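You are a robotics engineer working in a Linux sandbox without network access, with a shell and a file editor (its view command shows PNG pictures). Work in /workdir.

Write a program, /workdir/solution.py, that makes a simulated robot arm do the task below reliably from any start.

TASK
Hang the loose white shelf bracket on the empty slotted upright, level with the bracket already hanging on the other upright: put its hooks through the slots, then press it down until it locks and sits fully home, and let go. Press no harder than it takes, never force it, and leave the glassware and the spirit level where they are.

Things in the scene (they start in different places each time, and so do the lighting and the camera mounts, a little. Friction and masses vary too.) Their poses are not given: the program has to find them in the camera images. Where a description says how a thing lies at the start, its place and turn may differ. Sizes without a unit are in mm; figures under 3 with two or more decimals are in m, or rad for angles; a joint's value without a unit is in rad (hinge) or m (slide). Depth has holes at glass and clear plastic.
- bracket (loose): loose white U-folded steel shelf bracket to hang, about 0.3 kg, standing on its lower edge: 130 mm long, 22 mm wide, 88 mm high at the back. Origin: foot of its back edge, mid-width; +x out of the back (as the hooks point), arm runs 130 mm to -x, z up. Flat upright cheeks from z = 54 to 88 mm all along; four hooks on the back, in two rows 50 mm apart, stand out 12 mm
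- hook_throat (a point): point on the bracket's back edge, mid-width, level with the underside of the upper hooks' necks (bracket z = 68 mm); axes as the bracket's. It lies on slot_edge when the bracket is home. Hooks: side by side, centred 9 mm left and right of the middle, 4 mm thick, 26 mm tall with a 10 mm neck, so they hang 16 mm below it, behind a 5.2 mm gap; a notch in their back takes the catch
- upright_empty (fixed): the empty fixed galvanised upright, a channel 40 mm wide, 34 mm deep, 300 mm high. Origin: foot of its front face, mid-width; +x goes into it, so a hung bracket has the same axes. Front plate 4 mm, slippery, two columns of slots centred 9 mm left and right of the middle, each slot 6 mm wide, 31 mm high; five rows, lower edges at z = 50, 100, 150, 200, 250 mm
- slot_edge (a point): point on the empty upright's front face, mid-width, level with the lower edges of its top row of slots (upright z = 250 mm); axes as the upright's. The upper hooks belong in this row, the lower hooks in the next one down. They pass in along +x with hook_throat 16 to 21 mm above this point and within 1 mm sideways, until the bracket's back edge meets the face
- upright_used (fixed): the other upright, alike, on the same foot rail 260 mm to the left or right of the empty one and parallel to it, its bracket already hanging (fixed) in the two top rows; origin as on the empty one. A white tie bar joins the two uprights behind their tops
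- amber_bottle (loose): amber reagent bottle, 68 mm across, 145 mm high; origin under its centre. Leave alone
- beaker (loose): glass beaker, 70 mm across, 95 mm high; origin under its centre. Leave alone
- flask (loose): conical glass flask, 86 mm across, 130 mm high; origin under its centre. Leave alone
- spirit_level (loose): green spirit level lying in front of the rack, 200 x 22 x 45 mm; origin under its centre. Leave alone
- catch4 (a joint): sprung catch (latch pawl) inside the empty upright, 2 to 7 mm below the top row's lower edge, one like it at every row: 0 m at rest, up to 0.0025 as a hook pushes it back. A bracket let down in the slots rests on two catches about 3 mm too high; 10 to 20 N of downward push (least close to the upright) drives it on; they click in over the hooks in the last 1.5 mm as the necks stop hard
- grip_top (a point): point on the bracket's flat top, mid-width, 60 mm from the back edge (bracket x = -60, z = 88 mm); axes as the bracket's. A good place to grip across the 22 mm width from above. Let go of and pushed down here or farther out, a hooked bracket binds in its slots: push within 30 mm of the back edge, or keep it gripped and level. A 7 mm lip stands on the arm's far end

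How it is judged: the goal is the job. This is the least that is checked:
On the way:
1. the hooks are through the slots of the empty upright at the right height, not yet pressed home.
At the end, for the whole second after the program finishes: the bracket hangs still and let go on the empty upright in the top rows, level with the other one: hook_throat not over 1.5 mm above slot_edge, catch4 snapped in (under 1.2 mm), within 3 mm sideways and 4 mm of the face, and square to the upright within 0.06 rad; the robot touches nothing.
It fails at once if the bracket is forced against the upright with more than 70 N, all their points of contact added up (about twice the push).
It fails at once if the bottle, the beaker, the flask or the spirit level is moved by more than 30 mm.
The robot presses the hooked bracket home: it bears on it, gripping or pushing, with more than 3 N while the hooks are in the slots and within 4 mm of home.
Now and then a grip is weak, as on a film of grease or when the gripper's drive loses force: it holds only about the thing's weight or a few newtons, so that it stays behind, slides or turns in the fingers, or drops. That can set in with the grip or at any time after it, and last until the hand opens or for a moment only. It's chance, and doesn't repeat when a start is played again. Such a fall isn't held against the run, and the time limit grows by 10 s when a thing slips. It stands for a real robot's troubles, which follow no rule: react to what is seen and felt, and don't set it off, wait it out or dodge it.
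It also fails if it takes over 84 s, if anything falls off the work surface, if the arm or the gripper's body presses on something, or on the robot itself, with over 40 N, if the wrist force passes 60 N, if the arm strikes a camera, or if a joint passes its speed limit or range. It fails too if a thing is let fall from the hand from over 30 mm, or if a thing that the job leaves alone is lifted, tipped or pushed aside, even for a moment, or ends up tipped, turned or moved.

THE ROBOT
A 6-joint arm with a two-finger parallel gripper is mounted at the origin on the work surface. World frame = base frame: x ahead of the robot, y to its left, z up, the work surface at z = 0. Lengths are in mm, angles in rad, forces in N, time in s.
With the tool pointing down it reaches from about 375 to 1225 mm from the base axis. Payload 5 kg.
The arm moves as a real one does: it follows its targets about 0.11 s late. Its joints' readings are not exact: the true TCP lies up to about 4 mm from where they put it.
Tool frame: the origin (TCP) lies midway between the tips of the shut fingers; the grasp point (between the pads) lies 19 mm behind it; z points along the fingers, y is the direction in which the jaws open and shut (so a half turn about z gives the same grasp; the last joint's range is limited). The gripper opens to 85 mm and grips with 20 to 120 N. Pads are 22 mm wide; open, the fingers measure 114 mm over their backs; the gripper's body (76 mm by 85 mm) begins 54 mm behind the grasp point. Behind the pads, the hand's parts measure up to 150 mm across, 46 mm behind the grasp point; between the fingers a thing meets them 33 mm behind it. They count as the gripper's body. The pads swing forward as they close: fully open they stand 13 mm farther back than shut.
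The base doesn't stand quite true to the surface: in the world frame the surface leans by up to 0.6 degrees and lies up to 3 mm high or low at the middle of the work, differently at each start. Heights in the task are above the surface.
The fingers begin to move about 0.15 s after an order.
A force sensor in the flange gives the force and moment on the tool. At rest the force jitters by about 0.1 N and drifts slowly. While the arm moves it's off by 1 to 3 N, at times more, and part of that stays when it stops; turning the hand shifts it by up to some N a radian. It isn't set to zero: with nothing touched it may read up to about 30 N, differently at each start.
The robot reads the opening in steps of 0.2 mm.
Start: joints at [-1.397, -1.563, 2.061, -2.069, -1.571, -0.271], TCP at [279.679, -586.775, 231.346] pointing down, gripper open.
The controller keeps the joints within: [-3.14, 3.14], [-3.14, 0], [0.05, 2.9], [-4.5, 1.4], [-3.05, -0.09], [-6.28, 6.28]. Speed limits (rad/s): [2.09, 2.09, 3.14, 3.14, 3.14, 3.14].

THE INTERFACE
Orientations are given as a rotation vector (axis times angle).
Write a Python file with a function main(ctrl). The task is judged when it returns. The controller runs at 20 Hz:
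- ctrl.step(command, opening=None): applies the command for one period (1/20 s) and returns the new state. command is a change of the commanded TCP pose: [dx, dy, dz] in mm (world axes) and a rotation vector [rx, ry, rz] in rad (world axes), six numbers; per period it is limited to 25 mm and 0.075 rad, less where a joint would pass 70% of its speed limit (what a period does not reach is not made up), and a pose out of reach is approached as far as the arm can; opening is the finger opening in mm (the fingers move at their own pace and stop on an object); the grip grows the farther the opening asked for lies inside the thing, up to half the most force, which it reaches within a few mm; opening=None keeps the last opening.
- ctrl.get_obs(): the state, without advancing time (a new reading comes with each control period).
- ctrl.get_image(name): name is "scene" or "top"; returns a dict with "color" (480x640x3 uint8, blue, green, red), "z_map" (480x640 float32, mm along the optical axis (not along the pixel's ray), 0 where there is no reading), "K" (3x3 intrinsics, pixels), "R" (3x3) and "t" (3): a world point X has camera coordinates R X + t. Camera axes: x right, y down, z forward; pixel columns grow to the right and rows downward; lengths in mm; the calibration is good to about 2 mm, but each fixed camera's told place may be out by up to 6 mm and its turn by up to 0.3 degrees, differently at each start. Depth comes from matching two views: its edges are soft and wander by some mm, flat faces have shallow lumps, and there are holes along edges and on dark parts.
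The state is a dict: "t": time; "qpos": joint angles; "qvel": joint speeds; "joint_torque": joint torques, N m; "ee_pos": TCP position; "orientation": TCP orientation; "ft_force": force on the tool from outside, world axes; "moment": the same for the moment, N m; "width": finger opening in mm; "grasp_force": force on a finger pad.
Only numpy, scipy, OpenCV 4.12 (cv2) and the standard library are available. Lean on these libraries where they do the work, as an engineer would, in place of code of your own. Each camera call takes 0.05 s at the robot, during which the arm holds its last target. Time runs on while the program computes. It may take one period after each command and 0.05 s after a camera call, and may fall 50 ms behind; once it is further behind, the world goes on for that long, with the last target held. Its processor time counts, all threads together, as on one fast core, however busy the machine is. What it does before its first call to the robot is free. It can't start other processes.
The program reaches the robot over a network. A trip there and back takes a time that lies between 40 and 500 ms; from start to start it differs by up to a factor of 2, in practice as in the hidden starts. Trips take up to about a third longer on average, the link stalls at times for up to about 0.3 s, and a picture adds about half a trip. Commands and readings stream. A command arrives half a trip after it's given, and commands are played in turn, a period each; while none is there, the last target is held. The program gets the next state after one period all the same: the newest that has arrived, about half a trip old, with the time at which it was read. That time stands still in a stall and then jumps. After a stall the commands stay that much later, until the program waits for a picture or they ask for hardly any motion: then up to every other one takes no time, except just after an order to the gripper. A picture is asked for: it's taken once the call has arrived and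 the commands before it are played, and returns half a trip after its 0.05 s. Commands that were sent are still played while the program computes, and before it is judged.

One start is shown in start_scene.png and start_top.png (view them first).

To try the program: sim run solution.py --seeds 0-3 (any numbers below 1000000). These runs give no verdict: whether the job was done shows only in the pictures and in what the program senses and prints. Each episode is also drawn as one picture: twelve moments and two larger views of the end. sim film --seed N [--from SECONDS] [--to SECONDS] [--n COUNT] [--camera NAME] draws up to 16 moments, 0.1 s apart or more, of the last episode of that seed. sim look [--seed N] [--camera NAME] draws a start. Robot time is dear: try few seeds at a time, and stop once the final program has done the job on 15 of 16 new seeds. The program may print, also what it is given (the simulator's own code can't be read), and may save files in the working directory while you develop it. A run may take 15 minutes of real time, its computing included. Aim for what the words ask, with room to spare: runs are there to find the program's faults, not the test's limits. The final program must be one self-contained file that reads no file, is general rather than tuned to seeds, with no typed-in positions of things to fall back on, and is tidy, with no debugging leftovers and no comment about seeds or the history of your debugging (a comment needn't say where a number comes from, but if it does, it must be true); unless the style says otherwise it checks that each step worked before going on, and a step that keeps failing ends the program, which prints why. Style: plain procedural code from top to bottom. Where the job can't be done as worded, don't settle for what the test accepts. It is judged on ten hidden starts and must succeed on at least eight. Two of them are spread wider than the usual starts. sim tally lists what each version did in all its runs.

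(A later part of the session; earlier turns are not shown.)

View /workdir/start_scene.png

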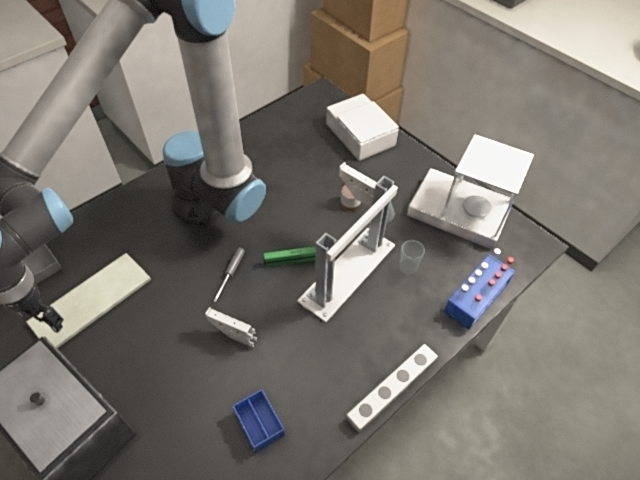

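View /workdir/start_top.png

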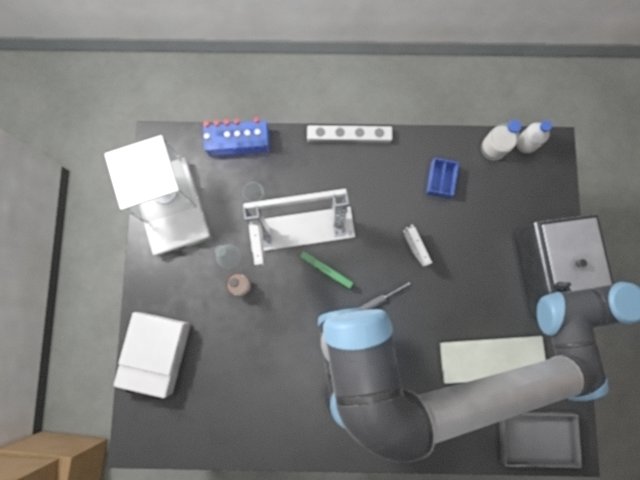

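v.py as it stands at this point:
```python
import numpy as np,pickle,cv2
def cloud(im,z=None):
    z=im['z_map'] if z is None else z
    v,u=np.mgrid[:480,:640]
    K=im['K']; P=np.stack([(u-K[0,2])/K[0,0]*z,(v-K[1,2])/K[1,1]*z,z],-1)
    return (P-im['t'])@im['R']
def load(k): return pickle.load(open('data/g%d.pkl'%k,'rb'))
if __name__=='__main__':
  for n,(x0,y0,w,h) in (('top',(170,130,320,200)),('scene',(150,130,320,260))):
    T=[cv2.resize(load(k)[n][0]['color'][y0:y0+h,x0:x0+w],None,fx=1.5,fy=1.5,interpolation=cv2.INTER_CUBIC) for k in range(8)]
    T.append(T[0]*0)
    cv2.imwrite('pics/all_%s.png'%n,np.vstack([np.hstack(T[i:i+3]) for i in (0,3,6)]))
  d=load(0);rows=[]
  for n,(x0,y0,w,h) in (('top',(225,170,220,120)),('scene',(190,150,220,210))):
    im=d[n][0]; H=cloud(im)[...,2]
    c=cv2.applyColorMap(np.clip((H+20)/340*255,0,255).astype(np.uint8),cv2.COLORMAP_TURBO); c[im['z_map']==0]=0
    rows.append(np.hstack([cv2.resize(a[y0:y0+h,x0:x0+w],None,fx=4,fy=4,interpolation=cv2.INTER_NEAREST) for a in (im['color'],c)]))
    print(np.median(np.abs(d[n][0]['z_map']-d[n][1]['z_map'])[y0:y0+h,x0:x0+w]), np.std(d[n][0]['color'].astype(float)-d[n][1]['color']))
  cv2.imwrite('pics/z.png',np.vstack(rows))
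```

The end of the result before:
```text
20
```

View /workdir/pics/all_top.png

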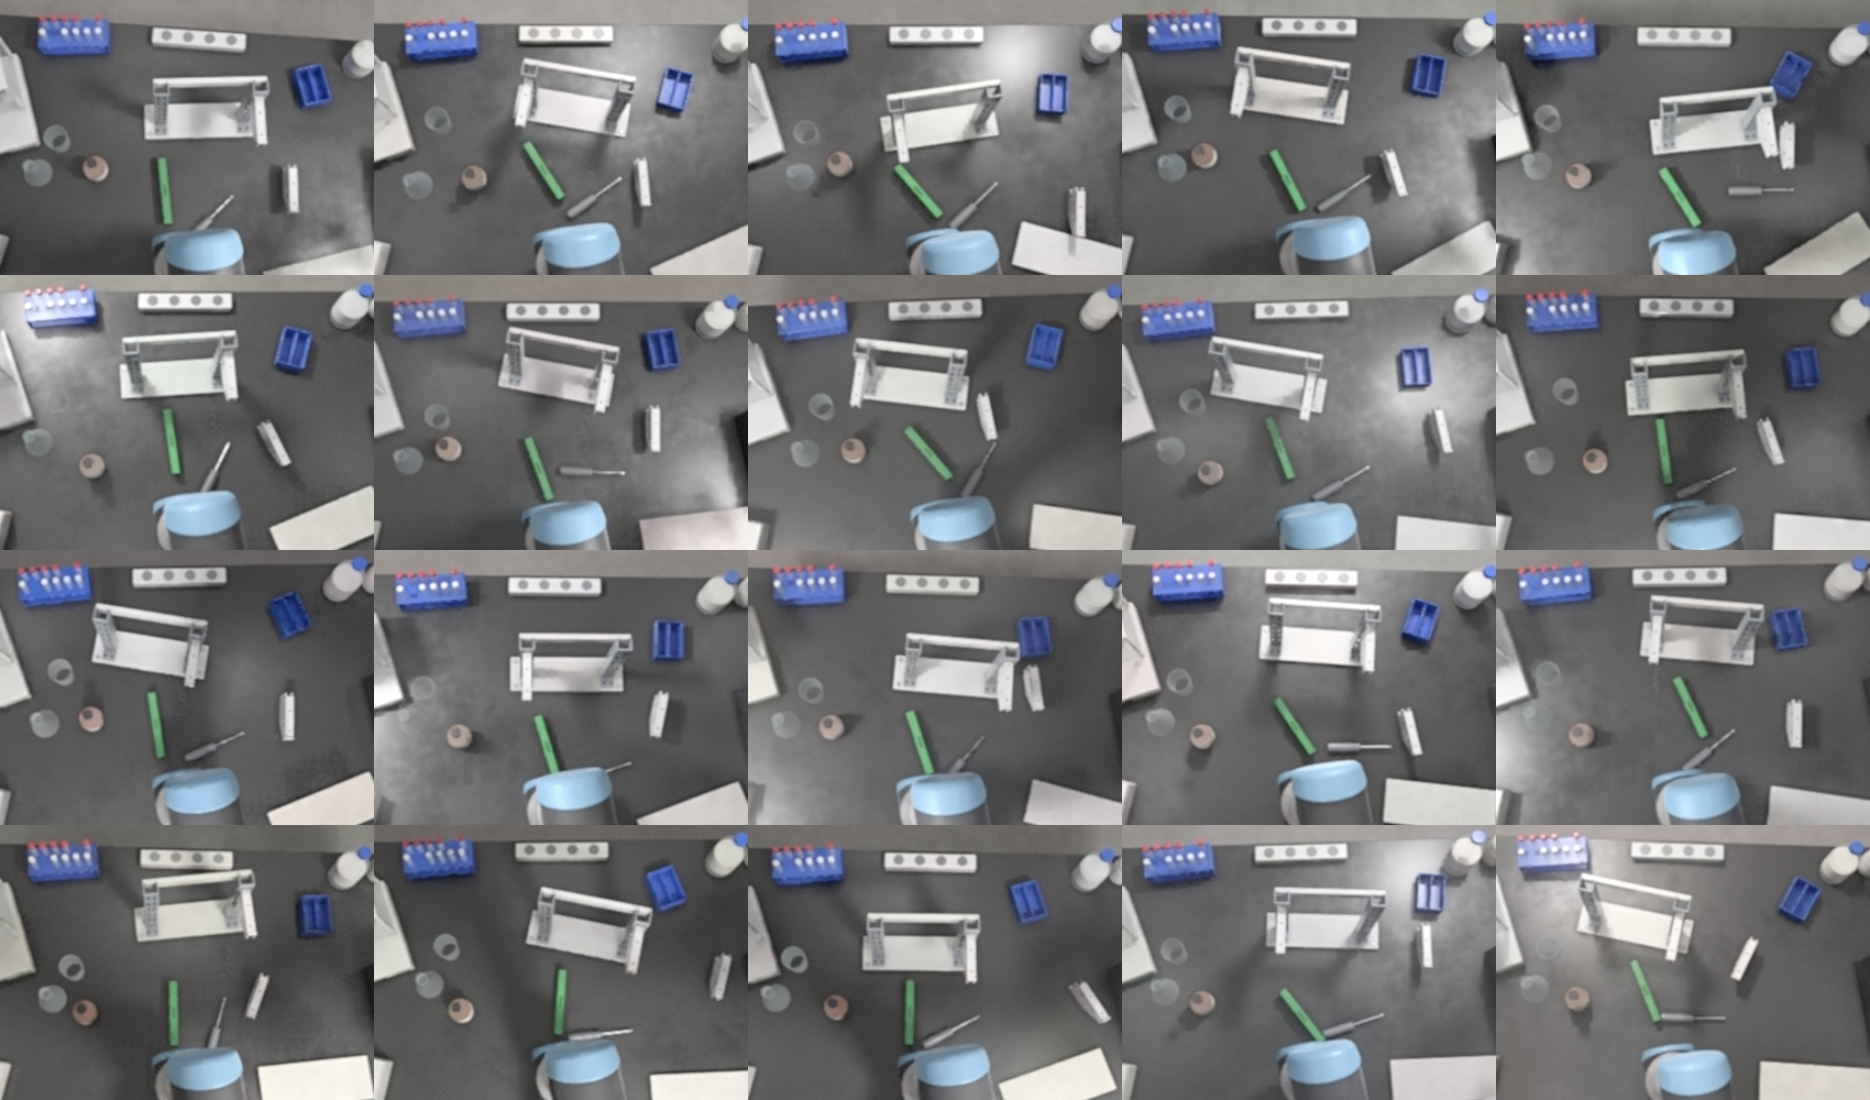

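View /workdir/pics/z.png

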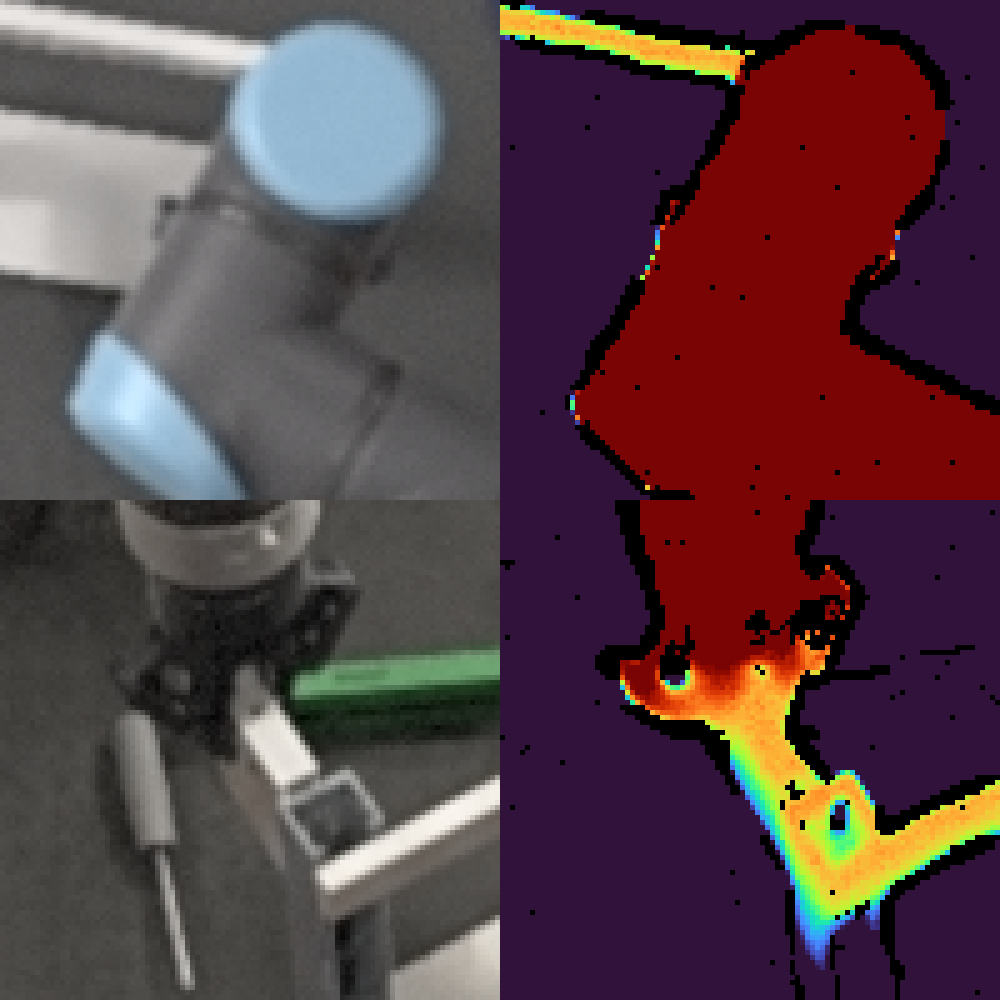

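```bash
cd /workdir; cat > solution.py <<'E'
"""Hang the loose shelf bracket on the empty upright and press it home.

The cameras place the rack and the bracket to within some mm. The held bracket then
feels for the upright's top, face and sides, which places the slots closely enough to
hook it in. The hand lets go and pushes it home with the shut fingertips.

Lengths are in mm, forces in N, angles in rad. A frame is (origin, Rotation).
"""
import cv2
import numpy as np
from scipy.optimize import least_squares
from scipy.spatial.transform import Rotation

DT = 0.05
X, Y, Z = np.eye(3)
TOOL_DOWN = Rotation.from_rotvec(np.pi * X)
CAMERAS = ("top", "scene")
WORK_MIDDLE = np.array([550.0, 0.0])
TRIES = 3

# The bracket, in its own frame.
LENGTH, WIDTH, HEIGHT = 130.0, 22.0, 88.0
THROAT_Z, HOOK_OUT = 68.0, 12.0
SIDE_OUTLINE = [(0, 0), (-70, 0), (-LENGTH, 54), (-LENGTH, HEIGHT), (0, HEIGHT),
                (HOOK_OUT, 78), (HOOK_OUT, 2)]
GRIP = np.array([-57.0, 0.0, 49.0])       # where the TCP holds it
TCP_FROM_THROAT = GRIP - THROAT_Z * Z

# The rack.
SPACING, UPRIGHT_WIDTH = 260.0, 40.0
SLOT_HEIGHT = 262.0                       # slot_edge over the surface, foot rail included
UPRIGHT_TOP = 50.0                        # this and the next three: over slot_edge
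HOME_TOP = HEIGHT - THROAT_Z              # top of a bracket that is home
ENTRY_Z = 18.5                            # hook_throat while the hooks pass in
STANDING_Z = UPRIGHT_TOP + THROAT_Z       # hook_throat of a bracket stood on the upright

# The hand.
OPEN = 52.0
SENSOR_LEVER = 0.24                       # m from the force sensor down to a contact
PUSH_BACK = 9.0                           # gap between the face and the pushing fingertips
PUSH_LIMIT = 25.0

arm = {}                                  # ctrl, commanded pos and rot, newest obs, fresh


# ---------------------------------------------------------------- frames

def turn(yaw):
    return Rotation.from_rotvec(yaw * Z)


def to_world(frame, point):
    return frame[0] + frame[1].apply(point)


def to_local(frame, point):
    return frame[1].inv().apply(point - frame[0])


def shifted(frame, offset):
    return to_world(frame, offset), frame[1]


def flat_frame(pose):
    """The frame at (x, y, yaw) on a level surface."""
    return np.array([pose[0], pose[1], 0.0]), turn(pose[2])


def surface_frame(pose, slope):
    """The frame at (x, y, yaw) on the leaning surface."""
    origin = np.r_[pose[:2], slope @ (pose[:2] - WORK_MIDDLE)]
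    return origin, Rotation.from_rotvec([slope[1], -slope[0], 0.0]) * turn(pose[2])


def mean_pose(poses):
    poses = np.array(poses)
    return np.r_[poses[:, :2].mean(0), np.angle(np.exp(1j * poses[:, 2]).sum())]


# ---------------------------------------------------------------- seeing

def take_view(name, frames=3):
    """A camera's points as (x, y, height over the surface), and the surface's slope."""
    shots = [arm["ctrl"].get_image(name) for _ in range(frames)]
    depths = np.array([shot["z_map"] for shot in shots])
    depth = depths.sum(0) / np.maximum((depths > 0).sum(0), 1)
    depth[depth == 0] = np.nan
    K, R, t = (np.array(shots[0][key], float) for key in "KRt")
    eye = -R.T @ t
    rays = cv2.rgbd.depthTo3d(depth, K) if False else None
    v, u = np.indices(depth.shape)
    rays = np.dstack([(u - K[0, 2]) / K[0, 0] * depth, (v - K[1, 2]) / K[1, 1] * depth, depth]) @ R

    sample = (eye + rays[::4, ::4]).reshape(-1, 3)
    sample = sample[(np.abs(sample - np.r_[WORK_MIDDLE, 0]) < [350, 550, 40]).all(1)]
    design = np.c_[sample[:, :2] - WORK_MIDDLE, np.ones(len(sample))]
    plane = np.array([0, 0, np.median(sample[:, 2])])
    for tolerance in (15, 8, 5, 5):
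        flat = np.abs(design @ plane - sample[:, 2]) < tolerance
        plane = np.linalg.lstsq(design[flat], sample[flat, 2], rcond=None)[0]

    # Depth is off by a scale: stretch it until the surface lies at zero.
    points = eye + rays * (eye[2] / (eye[2] - plane[2]))
    points[..., 2] -= (points[..., :2] - WORK_MIDDLE) @ plane[:2]
    return {"points": points, "slope": plane[:2], "K": K, "R": R, "t": t}


def points_between(view, low, high):
    """The points in a band of heights over the work area."""
    height = view["points"][..., 2]
    points = view["points"][(height > low) & (height < high)]
    reach = np.hypot(points[:, 0], points[:, 1])
    return points[(points[:, 0] > 50) & (reach > 250) & (reach < 1100)]


def clusters(points, least, cell=4.0):
    """Groups of at least so many points that hang together seen from above."""
    if len(points) < least:
        return []
    cells = ((points[:, :2] - points[:, :2].min(0)) / cell).astype(int)
    grid = np.zeros(cells.max(0) + 1, np.uint8)
    grid[tuple(cells.T)] = 1
    labels = cv2.connectedComponents(cv2.dilate(grid, np.ones((2, 2), np.uint8)))[1][tuple(cells.T)]
    return [points[labels == i] for i in np.flatnonzero(np.bincount(labels) >= least)]


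def strip_fit(points):
    """Pose (x, y, yaw) of the middle of a long thin patch, its length and its width."""
    axis = np.linalg.eigh(np.cov(points[:, :2].T))[1][:, 1]
    yaw = np.arctan2(axis[1], axis[0])
    low, high = np.percentile(turn(-yaw).apply(points), [1.5, 98.5], axis=0)
    return np.r_[turn(yaw).apply((low + high) / 2)[:2], yaw], *(high - low)[:2]


def box_distance(points, boxes):
    """Signed distance to the nearest of the boxes (x0, x1, y0, y1, z0, z1)."""
    low, high = boxes[:, 0::2], boxes[:, 1::2]
    out = np.abs(points[:, None] - (low + high) / 2) - (high - low) / 2
    return (np.linalg.norm(np.maximum(out, 0), axis=2) + np.minimum(out.max(2), 0)).min(1)


def rack_boxes(used_side):
    """Uprights, tie bar and hung bracket, seen from midway between the front faces."""
    hung = used_side * SPACING / 2
    return np.array([(0, 34, -150, -110, 12, 312), (0, 34, 110, 150, 12, 312),
                     (34, 46, -150, 150, 285, 305), (-LENGTH, 0, hung - 11, hung + 11, 230, 282)])


def find_rack(view):
    """Pose (x, y, yaw) of the empty upright, or None."""
    upper = points_between(view, 170, 330)
    for group in clusters(upper[upper[:, 2] > 290], 100):
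        bar, length, width = strip_fit(group)
        if not 250 < length < 340:
            continue
        near = upper[np.linalg.norm(upper[:, :2] - bar[:2], axis=1) < 230]
        guesses = []
        for yaw in (bar[2] - np.pi / 2, bar[2] + np.pi / 2):
            pose = np.r_[bar[:2] - 20 * turn(yaw).apply(X)[:2], yaw]
            local = to_local(flat_frame(pose), near)
            for side in (-1, 1):
                on_arm = np.abs(local - [-85, side * SPACING / 2, 275]) < [45, 30, 15]
                guesses.append((on_arm.all(1).sum(), side, pose))
        count, side, pose = max(guesses, key=lambda guess: guess[0])
        boxes = rack_boxes(side)
        fit = least_squares(lambda p: box_distance(to_local(flat_frame(p), near[::2]), boxes),
                            pose, loss="cauchy", f_scale=3, x_scale=[1, 1, 0.01], xtol=1e-5)
        if count > 40 and np.median(np.abs(fit.fun)) < 5:
            return np.r_[to_world(flat_frame(fit.x), -side * SPACING / 2 * Y)[:2], fit.x[2]]
    return None


def outline_mask(view, pose):
    """The pixels that a bracket standing at the pose would cover."""
    corners = np.array([(x, y, z) for x, z in SIDE_OUTLINE for y in (-WIDTH / 2, WIDTH / 2)])
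    pixels = cv2.projectPoints(to_world(flat_frame(pose), corners), cv2.Rodrigues(view["R"])[0],
                               view["t"], view["K"], None)[0]
    mask = np.zeros(view["points"].shape[:2], np.uint8)
    cv2.fillConvexPoly(mask, cv2.convexHull(np.round(pixels * 16).astype(np.int32)), 1, shift=4)
    return mask > 0


def bracket_pose(middle, yaw):
    return np.r_[middle[:2] + LENGTH / 2 * turn(yaw).apply(X)[:2], yaw]


def find_bracket(views):
    """Pose (x, y, yaw) of the bracket standing on the surface, or None."""
    sightings = []
    for view in views:
        band = points_between(view, HEIGHT - 12, HEIGHT + 30)
        for group in clusters(band, 80):
            middle, length, width = strip_fit(group)
            low, high = np.percentile(group[:, 2], [50, 90])
            if 105 < length < 145 and 10 < width < 34 and low > HEIGHT - 7 and high < HEIGHT + 8:
                sightings.append((abs(length - LENGTH) + abs(width - WIDTH), middle, view))
    if not sightings:
        return None
    best = min(sightings, key=lambda sighting: sighting[0])[1]
    sightings = [s for s in sightings if np.linalg.norm(s[1][:2] - best[:2]) < 35]

    # The hooks are at the end where the outline reaches down to the surface.
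    poses, vote = [], 0.0
    for _, middle, view in sightings:
        yaw = best[2] + (middle[2] - best[2] + np.pi / 2) % np.pi - np.pi / 2
        ways = [bracket_pose(middle, yaw), bracket_pose(middle, yaw + np.pi)]
        this, other = (outline_mask(view, way) for way in ways)
        raised = np.nan_to_num(np.clip(view["points"][..., 2] / 15 - 1, -1, 1))
        vote += raised[this & ~other].sum() - raised[other & ~this].sum()
        poses.append(ways)
    find_bracket.vote = vote, len(poses), [p[0] for p in poses]
    return mean_pose([ways[0 if vote > 0 else 1] for ways in poses])


def hangs_on(views, upright):
    """Whether a bracket hangs in the top rows of the upright at this pose."""
    for view in views:
        local = to_local(flat_frame(upright), points_between(view, 250, 310))
        on_arm = np.abs(local - [-70, 0, SLOT_HEIGHT + HOME_TOP]) < [45, 22, 9]
        if on_arm.all(1).sum() > 80:
            return True
    return False


def held_sag(slope):
    """How far the held bracket's hook end lies below where it was gripped (None: not seen)."""
    points = points_between(take_view("scene", 2), 0, 700)
    points[:, 2] += (points[:, :2] - WORK_MIDDLE) @ slope
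    local = to_local((arm["pos"], arm["rot"] * TOOL_DOWN), points) + GRIP
    end = local[(np.abs(local - [-18, 0, 55]) < [14, 22, 55]).all(1)]
    return HEIGHT - np.percentile(end[:, 2], 75) if len(end) > 15 else None


# ---------------------------------------------------------------- moving and feeling

def step(shift=(0, 0, 0), spin=(0, 0, 0), opening=None):
    obs = arm["ctrl"].step([*shift, *spin], opening)
    arm.update(pos=arm["pos"] + shift, rot=Rotation.from_rotvec(spin) * arm["rot"],
               fresh=obs["t"] > arm["obs"]["t"], obs=obs)
    return obs


def move(pos, rot=None, speed=320.0, opening=None):
    """Send the TCP along a straight line, with a smooth start and stop."""
    shift = pos - arm["pos"]
    spin = np.zeros(3) if rot is None else (rot * arm["rot"].inv()).as_rotvec()
    distance = np.linalg.norm(shift)
    duration = max(1.5 * distance / speed, 1.5 * np.linalg.norm(spin), np.sqrt(distance / 220), DT)
    phase = np.linspace(0, 1, int(np.ceil(duration / DT)) + 1)
    for share in np.diff(phase ** 2 * (3 - 2 * phase)):
        step(shift * share, spin * share, opening)


def settle():
    """Wait until the arm stands at its target, and make up for motion that was cut short."""
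    for _ in range(TRIES):
        still = 0
        while still < 8:
            before = arm["obs"]["ee_pos"]
            pos = step()["ee_pos"]
            if arm["fresh"]:
                still = still + 1 if np.linalg.norm(pos - before) < 0.25 else 0
            if still and np.linalg.norm(pos - arm["pos"]) < 1.0:
                return
        target, rot = arm["pos"], arm["rot"]
        if np.linalg.norm(pos - target) < 2.5:
            return
        arm.update(pos=np.array(pos), rot=Rotation.from_rotvec(arm["obs"]["orientation"]))
        if np.linalg.norm(arm["obs"]["ft_force"] - arm["free_force"]) > 20:
            break
        move(target, rot, speed=100.0)
    raise SystemError("the arm cannot reach its target")


def set_fingers(opening):
    """Order an opening and wait until the fingers have stopped."""
    still = 0
    while still < 2:
        before = arm["obs"]["width"]
        ...
E
python3 - <<'E'
import re
s=open('/workdir/solution.py').read()
s=s.replace("    rays = cv2.rgbd.depthTo3d(depth, K) if False else None\n","")
open('/workdir/solution.py','w').write(s)
E
cat > tp.py <<'E'
import solution as S, pickle, numpy as np, time, types
np.set_printoptions(precision=2,suppress=True,linewidth=200)
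for k in range(28):
    d=pickle.load(open('data/g%d.pkl'%k,'rb'))
    S.arm['ctrl']=types.SimpleNamespace(get_image=lambda n:d[n].pop())
    t=time.process_time()
    V=[S.take_view(n) for n in S.CAMERAS]
    R=[S.find_rack(v) for v in V]; b=S.find_bracket(V)
    t=time.process_time()-t
    r=S.mean_pose([x for x in R if x is not None])
    g=S.to_local(S.flat_frame(r),S.to_world(S.flat_frame(b),S.GRIP))
    v=S.find_bracket.vote
    print(k,'%.2f'%t,r,R[0]-R[1] if R[0] is not None and R[1] is not None else R,b,round(v[0]),v[2][0]-v[2][-1],v[1],S.hangs_on(V,r),g[:2].round())
E
python3 tp.py
```

```text
0 0.07 [ 536.37 -123.32   -0.22] [ 5.93 -8.23 -0.01] [ 362.65 -339.68   -0.13] -8 [13.11 -7.    0.01] 2 False [-178. -255.]
1 0.06 [594.03  56.43   0.19] [-6.15  6.25  0.  ] [ 438.14 -255.52   -0.58] -82 [-3.46  3.75 -0.01] 2 False [-253. -237.]
2 0.05 [554.08 -72.06  -0.18] [10.31 -6.03  0.  ] [ 598.81 -221.28    0.57] -222 [10.74 -9.42  0.07] 2 False [  30. -178.]
3 0.05 [624.44 -83.51   0.04] [ 1.39 -2.58 -0.01] [ 593.34 -326.76   -0.15] -96 [ 0.73 -9.1  -0.  ] 2 False [ -96. -231.]
4 0.04 [ 606.69 -104.45   -0.19] [ 7.94 -4.72  0.  ] [ 597.05 -214.93    0.81] 215 [ 5.39 -2.38 -0.04] 2 False [ -20. -158.]
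5 0.05 [631.35 263.48  -0.09] [-0.   -0.09  0.02] [ 609.64 -266.25    0.25] -128 [-1.66  4.37  0.01] 2 False [ -26. -549.]
6 0.04 [633.12 230.33  -0.06] [ 6.1  -3.95 -0.  ] [ 579.63 -158.73    0.1 ] -148 [ 3.02 -5.56  0.02] 2 False [ -87. -401.]
7 0.05 [591.93 -63.99  -0.12] [ 7.74 -6.88  0.01] [ 471.29 -361.89    0.13] -179 [ 10.08 -11.44   0.06] 2 False [-138. -325.]
8 0.04 [610.12 122.24   0.11] [ -3.81 -12.77  -0.  ] [ 484.04 -281.47    0.04] -103 [ -1.38 -21.06   0.07] 2 False [-226. -384.]
9 0.05 [ 615.35 -125.24   -0.18] [ 5.65 -9.35 -0.01] [ 469.28 -203.53    0.05] -115 [ 6.24 -7.79  0.01] 2 False [-185. -116.]
10 0.04 [ 610.56 -110.62    0.15] [ 8.05 -4.44 -0.01] [ 382.97 -391.97   -0.07] -12 [12.3  -7.16  0.01] 2 False [-323. -231.]
11 0.04 [636.92 -44.12  -0.14] [-3.55  6.49 -0.  ] [ 478.94 -218.19    0.25] -130 [-3.55  6.31  0.02] 2 False [-184. -217.]
12 0.04 [564.54  72.62   0.12] [ 9.11 -3.23 -0.  ] [ 590.69 -298.28   -0.07] -87 [12.5  -5.22  0.02] 2 False [ -75. -361.]
13 0.05 [628.85 176.12   0.06] [ 4.05 -6.37  0.01] [ 476.45 -219.62    0.41] -144 [ 9.99 -7.39  0.06] 2 False [-231. -404.]
14 0.04 [686.73 144.31  -0.19] [11.2   2.35  0.01] [ 557.09 -284.11   -0.07] -119 [14.88  5.46 -0.04] 2 False [-104. -452.]
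15 0.04 [616.59 -16.11  -0.16] [-4.29 -5.73  0.01] [ 580.3  -110.06    0.13] -114 [-1.33 -4.82  0.01] 2 False [ -76. -115.]
16 0.04 [667.77 262.24  -0.2 ] [-1.74 -2.01  0.02] [ 541.21 -376.58    0.17] -157 [ 1.84 -7.21  0.07] 2 False [ -52. -672.]
17 0.05 [593.09 159.15   0.09] [-4.47 -1.77 -0.  ] [ 508.84 -216.6     0.29] -177 [-7.98  1.9  -0.02] 2 False [-173. -378.]
18 0.04 [665.66 249.04  -0.19] [-2.48 -4.07  0.01] [ 488.9  -297.65   -0.09] -99 [ 3.27 -5.96  0.02] 2 False [-129. -575.]
19 0.05 [ 593.33 -146.58    0.  ] [-3.95  4.09 -0.01] [ 517.7  -307.26   -0.24] -55 [ 2.54  2.77 -0.02] 2 False [-131. -147.]
20 0.04 [588.46  84.78  -0.06] [-7.1   0.04 -0.01] [ 605.78 -289.5     0.15] -178 [-9.92  3.16  0.02] 2 False [ -17. -384.]
21 0.05 [676.14 129.54  -0.05] [  1.82 -10.71   0.01] [ 455.44 -272.19    0.21] -93 [  3.07 -12.95   0.05] 2 False [-256. -427.]
22 0.05 [ 660.17 -163.56   -0.11] [10.63  3.23 -0.  ] [ 466.61 -319.2    -0.07] -55 [13.    0.25  0.05] 2 False [-232. -179.]
23 0.05 [679.64 123.92   0.12] [-5.3  -2.3  -0.01] [ 498.56 -223.49   -0.35] -16 [-6.18 -4.83  0.06] 2 False [-271. -299.]
24 0.04 [623.25  76.07  -0.2 ] [-1.3   4.59 -0.  ] [ 525.33 -475.59   -0.25] -60 [-0.55  7.94 -0.02] 2 False [ -44. -557.]
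25 0.04 [581.75 181.93   0.02] [ 2.91 -6.29 -0.01] [ 486.   -448.81    0.56] -191 [ 0.29 -9.45  0.03] 2 False [-155. -659.]
26 0.04 [ 619.84 -170.86   -0.07] [-2.98  1.68  0.01] [ 618.11 -356.01   -0.04] -84 [0.48 0.68 0.02] 2 False [ -46. -187.]
27 0.04 [672.5  285.52  -0.17] [9.88 0.43 0.01] [ 597.06 -210.87   -0.44] -2 [14.86 -4.76  0.03] 2 False [ -43. -487.]
```

```bash
cd /workdir; cat > tp2.py <<'E'
import solution as S, pickle, numpy as np, time, types,cv2
rows=[]
for k in (0,10,23,27,19):
    d=pickle.load(open('data/g%d.pkl'%k,'rb')); col={n:d[n][0]['color'] for n in d if n!='obs'}
    S.arm['ctrl']=types.SimpleNamespace(get_image=lambda n:d[n].pop())
    V=[S.take_view(n) for n in S.CAMERAS]; row=[]
    for n,v in zip(S.CAMERAS,V):
        b=S.find_bracket([v]); print(k,n,b,S.find_bracket.vote[0])
        o=S.bracket_pose(S.bracket_pose(b,b[2]+np.pi),b[2]+np.pi)
        m=S.outline_mask(v,b); m2=S.outline_mask(v,o); y,x=np.mean(np.nonzero(m),1).astype(int)
        h=cv2.applyColorMap(np.nan_to_num(np.clip(v['points'][...,2]/100*255,0,255)).astype(np.uint8),cv2.COLORMAP_TURBO)
        for a in (col[n],h):
            c=lambda a:cv2.resize(a[y-35:y+35,x-35:x+35],None,fx=4,fy=4,interpolation=0)
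            a=c(a)
            for mm,cc in ((m,(0,255,0)),(m2,(255,0,255))): cv2.drawContours(a,cv2.findContours(c(mm.astype(np.uint8)),0,1)[0],-1,cc,1)
            row.append(a)
    rows.append(np.hstack(row))
cv2.imwrite('pics/z.png',np.vstack(rows))
E
python3 tp2.py
```

View /workdir/pics/z.png

```text
0 top [ 3.69293406e+02 -3.42479214e+02 -1.21227914e-01] -23.018310313784678
0 scene [ 227.142147   -319.75327943    3.00940729] 15.142273075690357
10 top [ 3.8914272e+02 -3.9518893e+02 -6.6440062e-02] -40.69339868197016
10 scene [ 247.1290102  -379.39621287    3.06958756] 29.128508186980888
23 top [ 4.96832530e+02 -2.22199597e+02 -3.23006171e-01] -62.8586406416469
23 scene [ 379.73933896 -176.10047606    2.7577688 ] 46.58439939948387
27 top [ 6.05429867e+02 -2.11256944e+02 -4.23141068e-01] -57.94724651224273
27 scene [ 472.0339444  -153.11079992    2.68458837] 55.651525270251966
19 top [ 5.18715423e+02 -3.06929298e+02 -2.45586999e-01] -80.44883151405381
19 scene [ 390.07782915 -278.09261458    2.91266984] 25.043664723600227
```

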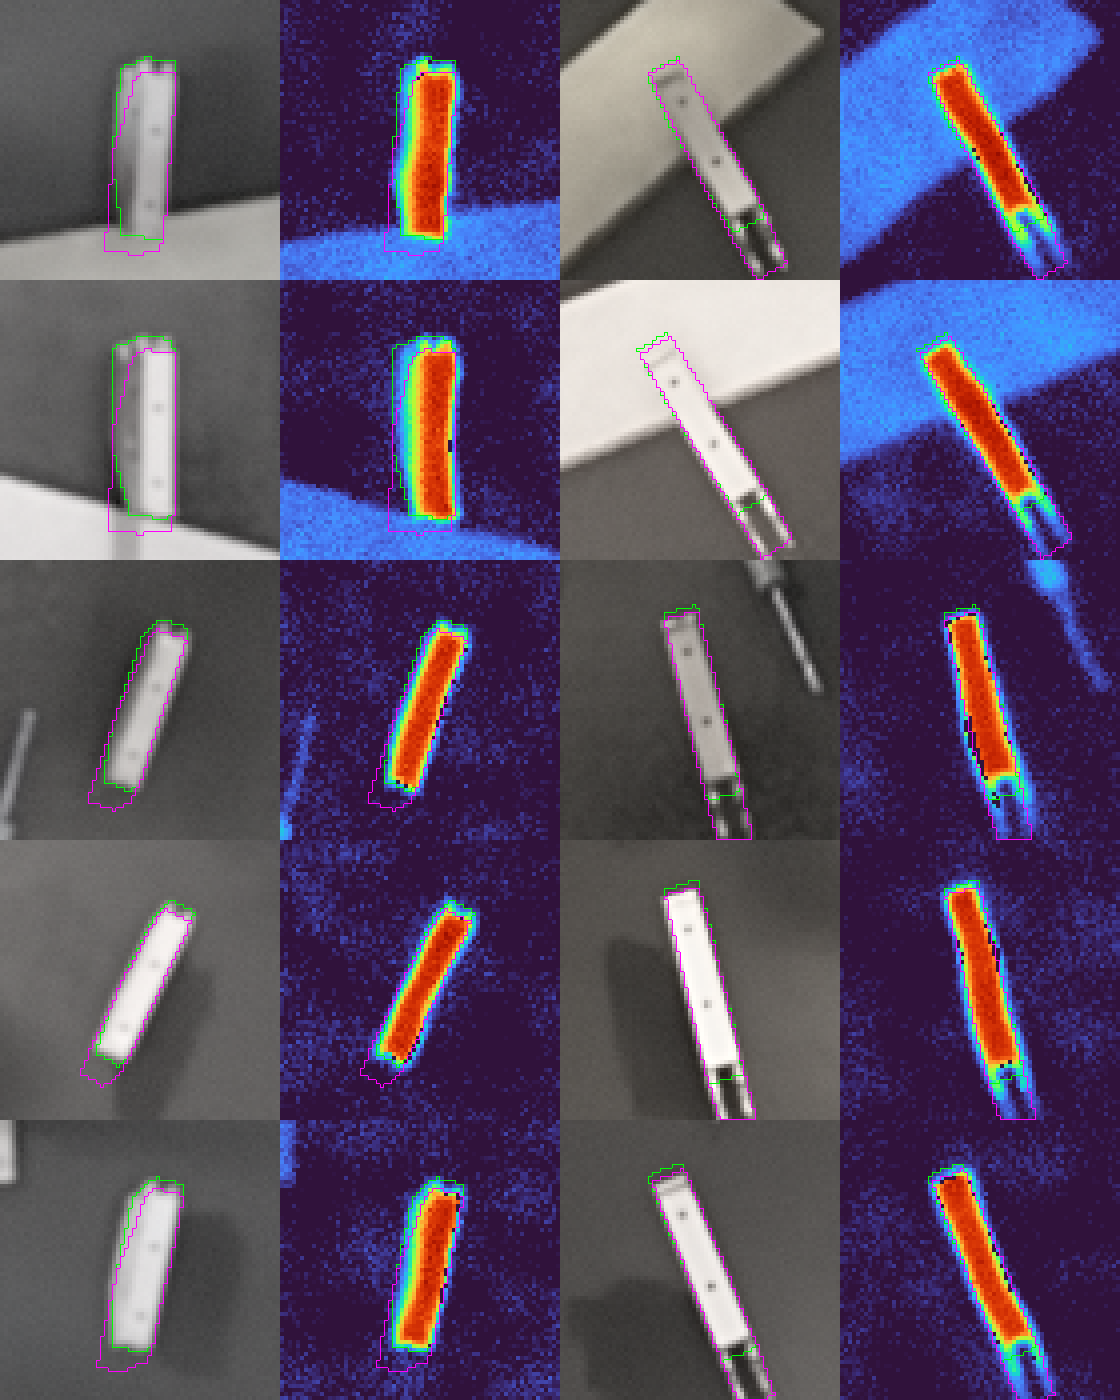

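```bash
cd /workdir; python3 - <<'E'
s=open('solution.py').read()
a=s.index('def outline_mask'); b=s.index('def bracket_pose')
s=s[:a]+'''def outline_mask(view, pose):
    """The pixels that the cheeks and top of a bracket standing at the pose would cover."""
    half = WIDTH / 2
    parts = [[(x, side * y, z) for x, z in SIDE_OUTLINE for y in (half - 3, half)] for side in (-1, 1)]
    parts.append([(x, y, HEIGHT) for x in (-LENGTH, 0) for y in (-half, half)])
    mask = np.zeros(view["points"].shape[:2], np.uint8)
    for corners in parts:
        pixels = cv2.projectPoints(to_world(flat_frame(pose), corners), cv2.Rodrigues(view["R"])[0],
                                   view["t"], view["K"], None)[0]
        cv2.fillConvexPoly(mask, cv2.convexHull(np.round(pixels * 16).astype(np.int32)), 1, shift=4)
    return mask > 0


'''+s[b:]
open('solution.py','w').write(s)
E
cat > tp3.py <<'E'
import solution as S, pickle, numpy as np, time, types,cv2
np.set_printoptions(precision=0,suppress=True,linewidth=200)
for k in range(28):
    d=pickle.load(open('data/g%d.pkl'%k,'rb'))
    S.arm['ctrl']=types.SimpleNamespace(get_image=lambda n:d[n].pop())
    V=[S.take_view(n) for n in S.CAMERAS]; out=[]
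    for v in V:
        b=S.find_bracket([v]); o=S.bracket_pose(S.bracket_pose(b,b[2]+np.pi),b[2]+np.pi)
        if np.cos(b[2])<0: b,o=o,b
        m=S.outline_mask(v,b); m2=S.outline_mask(v,o); H=v['points'][...,2]
        for r in (np.clip(H/15-1,-1,1),np.clip(H/10-1,-1,1),np.clip(H/10-1,-1,3)):
            r=np.nan_to_num(r); out.append(r[m&~m2].sum()-r[m2&~m].sum())
    print(k,np.array(out))
E
python3 tp3.py
```

```text
0 [25.  6. 48. 12. 33. 66.]
1 [ 51.  52.  63.  57.  83. 163.]
2 [ 60.  66.  99. 168. 195. 342.]
3 [ 82.  88. 121.  31.  46.  97.]
4 [ 52.  55.  89. 164. 190. 315.]
5 [ 70.  79. 101.  77. 107. 200.]
6 [ 64.  64.  84.  99. 126. 239.]
7 [110. 115. 172.  94. 118. 239.]
8 [ 70.  76. 108.  60.  80. 172.]
9 [ 69.  75.  95.  69.  91. 197.]
10 [41. 35. 71.  6. 18. 41.]
11 [ 60.  66.  89.  86. 114. 221.]
12 [ 83.  90. 114.  16.  35.  84.]
13 [ 69.  77. 113.  84. 110. 204.]
14 [ 88.  98. 124.  53.  77. 171.]
15 [ 50.  52.  64.  81. 100. 218.]
16 [101. 120. 149.  87. 114. 229.]
17 [ 98. 108. 157.  98. 136. 239.]
18 [ 58.  55.  86.  48.  66. 148.]
19 [ 72.  77. 104.   3.  18.  38.]
20 [ 96. 107. 146. 102. 129. 247.]
21 [ 44.  51.  71.  64.  84. 191.]
22 [ 65.  73. 103.  24.  45.  92.]
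23 [ 52.  55.  71. -10.   4.  13.]
24 [ 78.  87. 106.  19.  35.  95.]
25 [ 64.  74. 122. 138. 175. 310.]
26 [ 94. 102. 137.  27.  47. 104.]
27 [ 42.  37.  49. -11.  -3.  15.]
```

```bash
cd /workdir; python3 - <<'E'
s=open('solution.py').read()
s=s.replace('np.clip(view["points"][..., 2] / 15 - 1, -1, 1)','np.clip(view["points"][..., 2] / 10 - 1, -1, 3)')
s=s.replace('    find_bracket.vote = vote, len(poses), [p[0] for p in poses]\n','')
s=s.replace('''# The hand.
OPEN = 52.0
''','''# The hand.
OPEN = 52.0
TIP_HALF = 11.0                           # half a pad's width
TRAVEL_Z = 350.0                          # TCP height at which the empty hand clears the rack
''')
a=s.index('def move(')
s=s[:a]+'''def move(pos, rot=None, speed=320.0, opening=None):
    """Send the TCP along a straight line, with a smooth start and stop."""
    shift = pos - arm["pos"]
    spin = np.zeros(3) if rot is None else (rot * arm["rot"].inv()).as_rotvec()
    distance = np.linalg.norm(shift)
    duration = max(1.5 * distance / speed, 1.5 * np.linalg.norm(spin), np.sqrt(distance / 220), DT)
    phase = np.linspace(0, 1, int(np.ceil(duration / DT)) + 1)
    for share in np.diff(phase ** 2 * (3 - 2 * phase)):
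        obs = step(shift * share, spin * share, opening)
        if np.linalg.norm(obs["ft_force"] - arm["free_force"]) > BUMP_FORCE:
            step(obs["ee_pos"] - 3 * shift / max(distance, 1) - arm["pos"])
            hold(0.5)
            raise RuntimeError("the hand bumped into something")


def hold(seconds, opening=None):
    for _ in range(round(seconds / DT)):
        step(opening=opening)


def settle():
    """Wait until the arm stands at its target, and make up for motion that was cut short."""
    target, rot = arm["pos"], arm["rot"]
    for _ in range(TRIES):
        still = 0
        while still < 10:
            before = arm["obs"]["ee_pos"]
            pos = step()["ee_pos"]
            if arm["fresh"]:
                still = still + 1 if np.linalg.norm(pos - before) < 0.25 else 0
                if still and np.linalg.norm(pos - target) < (0.8 if still < 5 else 2.0):
                    return
        arm.update(pos=np.array(pos), rot=Rotation.from_rotvec(arm["obs"]["orientation"]))
        move(target, rot, speed=100.0)
    raise RuntimeError("the arm does not reach its target")


def set_fingers(opening):
    """Order an opening and wait until the fingers have stopped."""
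    hold(0.4, opening)
    still = 0
    while still < 3:
        before = arm["obs"]["width"]
        width = step()["width"]
        if arm["fresh"]:
            still = still + 1 if abs(width - before) < 0.5 else 0


def resistance(direction):
    """Force against motion in a direction. Sideways the moment gives it with less noise."""
    if abs(direction @ Z) > 0.5:
        return -arm["obs"]["ft_force"] @ direction
    return -np.cross(Z, arm["obs"]["moment"]) @ direction / SENSOR_LEVER


def creep(direction, speed):
    """One slow step, skipped while the readings are stale or lag too far behind."""
    lead = (arm["pos"] - arm["obs"]["ee_pos"]) @ direction
    step(direction * speed * DT * (arm["fresh"] and lead < 2.4))


def touch(frame, axis, reach, speed=5.0):
    """Creep along an axis of the frame until something resists, then back off at once.

    Returns the TCP's place in the frame at the contact, or None if there was none.
    """
    settle()
    direction = frame[1].apply(axis)
    threshold = 3.0 if axis[2] else 1.5
    start = arm["pos"]
    readings = [resistance(direction)] * 4
    for _ in range(round((2 * reach / speed + 2) / DT)):
        creep(direction, speed)
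        pos = arm["obs"]["ee_pos"]
        if arm["fresh"]:
            readings.append(resistance(direction))
            if readings[-1] - np.median(readings[-16:-3]) > threshold:
                step(direction * ((pos - arm["pos"]) @ direction - 1.0))
                return to_local(frame, pos)
        if (pos - start) @ direction > reach:
            break
    return None


def require(condition, complaint):
    if not condition:
        raise RuntimeError(complaint)


def holding():
    return abs(arm["obs"]["width"] - WIDTH) < 4


def go(frame, *points, **options):
    """Move the TCP through points given in a frame, the tool square to it."""
    for point in points:
        move(to_world(frame, point), frame[1] * TOOL_DOWN, **options)


def find(frame, axis, reach, what, speed=5.0):
    """The coordinate along the axis at which the TCP stands when it feels the named thing."""
    contact = touch(frame, axis, reach, speed)
    require(contact is not None, f"did not feel {what}")
    return contact @ np.abs(axis)


def rise(height):
    move(np.r_[arm["pos"][:2], max(height, arm["pos"][2])])


# ---------------------------------------------------------------- the steps of the job

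def look(lookout):
    """Take the arm out of the way and view the scene with both cameras."""
    rise(TRAVEL_Z)
    move(*lookout, speed=500.0, opening=OPEN)
    settle()
    return [take_view(name) for name in CAMERAS]


def pick(bracket):
    """Grip the standing bracket from above and lift it clear of the rack's top."""
    go(bracket, GRIP + (TRAVEL_Z - GRIP[2]) * Z, speed=500.0)
    go(bracket, GRIP + 60 * Z)
    settle()
    go(bracket, GRIP, speed=120.0)
    settle()
    set_fingers(0.0)
    require(holding(), "the fingers did not close on the bracket")
    go(bracket, GRIP + 20 * Z, speed=60.0)
    hold(0.3)
    require(holding(), "the bracket stayed behind")
    rise(CARRY_Z)
    require(holding(), "the bracket slid out of the fingers")


def feel_slots(home, doubt, slope):
    """Correct the home frame (the TCP's, with the held bracket home) by touch.

    doubt is how far out the frame may be along each of its axes.
    """
    over = 38.0
    go(home, (over, 0, STANDING_Z + CARRY_CLEARANCE))
    require(holding(), "the bracket slid out of the fingers")
    sag = held_sag(slope)
    print("sag", sag)
    require(sag is not None and abs(sag) < 8, "the bracket has moved in the fingers")

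    go(home, (over, 0, STANDING_Z + doubt[2] + max(sag, 0)))
    z = find(home, -Z, 2 * doubt[2] + 10, "the upright's top") - STANDING_Z
    home = shifted(home, z * Z)

    # Held this low, the hooks meet the plate between two rows of slots.
    clear = -HOOK_OUT - doubt[0]
    go(home, (over, 0, STANDING_Z + 8), (clear - 6, 0, STANDING_Z + 8), (clear, 0, 6))
    require(holding(), "the bracket slid out of the fingers")
    x = find(home, X, 2 * doubt[0] + 4, "the upright's face") + HOOK_OUT
    home = shifted(home, x * X)

    clear, beside = -HOOK_OUT - 4, (UPRIGHT_WIDTH + WIDTH) / 2
    wide = beside + doubt[1]
    go(home, (clear, 0, 6), (clear, wide, ENTRY_Z), (-3, wide, ENTRY_Z))
    left = find(home, -Y, 2 * doubt[1] + 4, "the upright's left side", speed=6.0)
    wide = left - 2 * beside - 3.5
    go(home, (clear, left + 3, ENTRY_Z), (clear, wide, ENTRY_Z), (-3, wide, ENTRY_Z))
    right = find(home, Y, 7, "the upright's right side", speed=4.0)
    go(home, (clear, right - 3, ENTRY_Z))
    print("felt", x, (left + right) / 2, z, left - right)
    require(abs(left - right - 2 * beside) < 2, "the upright's sides were not felt where they belong")
    return shifted(home, (left + right) / 2 * Y)


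def hook_in(home):
    """Pass the hooks through the slots and let them down until they rest on the catches."""
    go(home, (-HOOK_OUT - 4, 0, ENTRY_Z), (-HOOK_OUT - 2, 0, ENTRY_Z))
    require(holding(), "the bracket slid out of the fingers")
    contact = touch(home, X, HOOK_OUT + 6, speed=4.5)
    print("in", contact)
    if contact is not None and contact[0] > -3:
        go(home, (contact[0] - 0.5, 0, ENTRY_Z))
        contact = touch(home, -Z, ENTRY_Z, speed=5.0)
        print("down", contact)
        if contact is not None and contact[2] < 7:
            return
    # In doubt, draw it back gently: if the hooks are behind the plate they hold it.
    require(touch(home, -X, HOOK_OUT + 4) is not None, "the hooks did not go into the slots")


def let_go():
    set_fingers(OPEN)
    require(arm["obs"]["width"] > OPEN - 5, "the fingers did not open")


def set_down(bracket, slope):
    """Stand the held bracket back where it was picked up, for a fresh grip."""
    rise(CARRY_Z)
    go(bracket, GRIP + (CARRY_Z - GRIP[2]) * Z)
    sag = held_sag(slope)
    # A hook end that has risen means a far end that has dipped.
    clearance = 8 + (40 if sag is None else abs(sag))
    go(bracket, GRIP + clearance * Z)
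    if holding():
        touch(bracket, -Z, clearance + 20, speed=8.0)
    set_fingers(WIDTH + 6)
    let_go()


def feel_edge(edge):
    """Correct the frame of slot_edge by touching the upright with the shut fingertips."""
    rise(to_world(edge, (UPRIGHT_TOP + 8) * Z)[2])
    go(edge, (2, 0, UPRIGHT_TOP + 8), opening=0.0)
    set_fingers(0.0)
    z = find(edge, -Z, 18, "the upright's top with the fingertips", speed=4.0) - UPRIGHT_TOP
    edge = shifted(edge, z * Z)
    clear = -TIP_HALF - 13
    go(edge, (2, 0, UPRIGHT_TOP + 4), (clear, 0, UPRIGHT_TOP + 4), (clear, 0, UPRIGHT_TOP - 10))
    x = find(edge, X, 28, "the upright's face with the fingertips") + TIP_HALF
    print("tips", x, z)
    return shifted(edge, x * X)


def press(edge):
    """Push on the bracket close to the upright until it stops; returns its height over home."""
    spot = np.array([-TIP_HALF - PUSH_BACK, 0, HOME_TOP])
    frame, down = shifted(edge, spot), edge[1].apply(-Z)
    go(frame, to_local(frame, arm["pos"]) * Z, 8 * Z)
    height = find(frame, -Z, 11, "the hooked bracket", speed=4.0)
    settle()
    print("rest", height)
    zero, force, peak, clicked = resistance(down), 0.0, 0.0, False
    for _ in range(round(8 / DT)):
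        creep(down, 2.0 if force < 12 else 1.0)
        force = resistance(down) - zero
        height = to_local(frame, arm["obs"]["ee_pos"])[2]
        peak = max(peak, force)
        clicked = clicked or force < peak - 4
        if force > PUSH_LIMIT or (force > 5 and height < (0.5 if clicked else -0.7)):
            break
    step(to_world(frame, (height + 1.5) * Z) - arm["pos"])
    print("press", peak, clicked, height)
    height = find(frame, -Z, 5, "the pressed bracket", speed=2.5)
    print("after", height)
    return height


def hang(lookout):
    """Get the bracket hooked in and let go of it; returns the frame of slot_edge."""
    upright, felt = None, False
    for attempt in range(TRIES + 1):
        views = look(lookout)
        if upright is None:
            sightings = [pose for pose in map(find_rack, views) if pose is not None]
            require(sightings, "the rack is not to be seen")
            upright = mean_pose(sightings)
            slope = np.mean([view["slope"] for view in views], axis=0)
            home = shifted(surface_frame(upright, slope), SLOT_HEIGHT * Z + TCP_FROM_THROAT)
        elif hangs_on(views, upright):
            break
        require(attempt < TRIES, f"the bracket could not be hooked in, in {TRIES} tries")
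        pose = find_bracket(views)
        require(pose is not None, "no standing bracket is to be seen; if it fell over, it cannot be gripped")
        bracket = surface_frame(pose, slope)
        try:
            pick(bracket)
            home = feel_slots(home, (10, 5, 5) if felt else (10, 13, 6), slope)
            felt = True
            hook_in(home)
            let_go()
            break
        except RuntimeError as trouble:
            print(f"Try {attempt + 1} at {arm['obs']['t']:.0f} s: {trouble}.")
            if holding():
                set_down(bracket, slope)
            else:
                let_go()
    return shifted(home, -TCP_FROM_THROAT)


def main(ctrl):
    obs = ctrl.get_obs()
    arm.update(ctrl=ctrl, obs=obs, fresh=True, free_force=np.array(obs["ft_force"]),
               pos=np.array(obs["ee_pos"]), rot=Rotation.from_rotvec(obs["orientation"]))
    lookout = np.r_[arm["pos"][:2], TRAVEL_Z], arm["rot"]
    try:
        edge = feel_edge(hang(lookout))
        for _ in range(TRIES):
            height = press(edge)
            if height < 1.0:
                break
        rise(TRAVEL_Z)
        settle()
        require(height < 1.0, f"the bracket stays {height:.1f} mm above home")
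        print(f"The bracket is home, felt at {height:+.1f} mm.")
    except RuntimeError as trouble:
        print(f"Stopped: {trouble}.")
'''
s=s.replace('''PUSH_LIMIT = 25.0
''','''PUSH_LIMIT = 22.0
BUMP_FORCE = 30.0
CARRY_CLEARANCE = 45.0                    # of the carried bracket over the rack's top
CARRY_Z = SLOT_HEIGHT + UPRIGHT_TOP + CARRY_CLEARANCE + GRIP[2]
''')
open('solution.py','w').write(s)
E
cat > dev.py <<'E'
import sys,pickle,types,builtins; sys.path.insert(0,'/workdir')
import numpy as np, solution as S
def main(ctrl):
    LOG=[]; IM=[]
    def step(c,op=None):
        o=ctrl.step(c,op); st=[]; f=sys._getframe(2)
        while f.f_code.co_name!='main': st.append(f.f_code.co_name); f=f.f_back
        LOG.append(('/'.join(st[::-1]),S.arm['pos']+c[:3],o)); return o
    def img(n):
        i=ctrl.get_image(n); IM.append((n,S.arm['obs'],i)); return i
    S.print=lambda *a: builtins.print('%.1f'%S.arm['obs']['t'],*[np.round(x,2) if isinstance(x,(float,np.ndarray)) else x for x in a])
    try: S.main(types.SimpleNamespace(step=step,get_image=img,get_obs=ctrl.get_obs))
    finally:
        n='exp/r%d.pkl'%(abs(LOG[0][2]['ft_force'][0])*1000); print(n); pickle.dump((LOG,IM),open(n,'wb'))
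E
cat > lg.py <<'E'
import pickle,sys,numpy as np,itertools
np.set_printoptions(precision=2,suppress=True,linewidth=200,floatmode='fixed')
LOG,IM=pickle.load(open(sys.argv[1],'rb'))
if len(sys.argv)==2:
    f0=LOG[0][2]['ft_force']
    for k,g in itertools.groupby(LOG,lambda l:l[0].replace('/creep','')):
        g=list(g); print('%.1f'%g[0][2]['t'],k,len(g),'%.1f'%max(np.linalg.norm(l[2]['ft_force']-f0) for l in g))
else:
    a,b=map(float,sys.argv[2:4]); L=[l for l in LOG if a<=l[2]['t']<=b]; o0=L[0][2]
    for t,p,o in L[::int(sys.argv[4]) if len(sys.argv)>4 else 1]: print('%.2f'%o['t'],p-o0['ee_pos'],o['ee_pos']-o0['ee_pos'],o['ft_force']-o0['ft_force'],o['moment']-o0['moment'],'%.1f %.1f'%(o['width'],o['grasp_force']),t[-22:])
E
sim run dev.py --seeds 0,5
```

```text
seed 0: ran (48.74 s)
  peaks (forces smoothed over 0.04 s; joint_speed as a share of its limit): {'wrist_N': 17.72, 'joint_speed': 0.33}
  printed:
    10.4 sag 3.0
    22.7 felt -6.73 -1.53 1.3 61.76
    27.2 in [-0.08  0.15 17.8 ]
    31.1 down [-0.82  0.08  3.35]
    40.3 tips 6.69 3.07
    42.9 rest 2.56
    45.4 press 9.32 True -0.48
    46.5 after -0.4
    47.4 The bracket is home, felt at -0.4 mm.
    exp/r6655.pkl
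seed 5: stopped at 72.72 s: the program stopped with an error, or used up its computing time (72.72 s)
  peaks (forces smoothed over 0.04 s; joint_speed as a share of its limit): {'wrist_N': 19.65, 'joint_speed': 0.26}
  printed:
    Traceback (most recent call last):
      File "/workdir/dev.py", line 14, in main
        n='exp/r%d.pkl'%(abs(LOG[0][2]['ft_force'][0])*1000); print(n); pickle.dump((LOG,IM),open(n,'wb'))
                                                                        ~~~~~~~~~~~^^^^^^^^^^^^^^^^^^^^^^^
    OSError: [Errno 27] File too large
    12.4 sag 12.3
    12.4 Try 1 at 12 s: the bracket has moved in the fingers.
    35.9 sag 12.19
    35.9 Try 2 at 36 s: the bracket has moved in the fingers.
    59.5 sag 11.49
    59.5 Try 3 at 59 s: the bracket has moved in the fingers.
    71.6 Stopped: the bracket could not be hooked in, in 3 tries.
    exp/r2554.pkl
seed 0 drawn, picture: /workdir/pics/film_32_0.png
seed 5 drawn, picture: /workdir/pics/film_32_5.png
2 run
```

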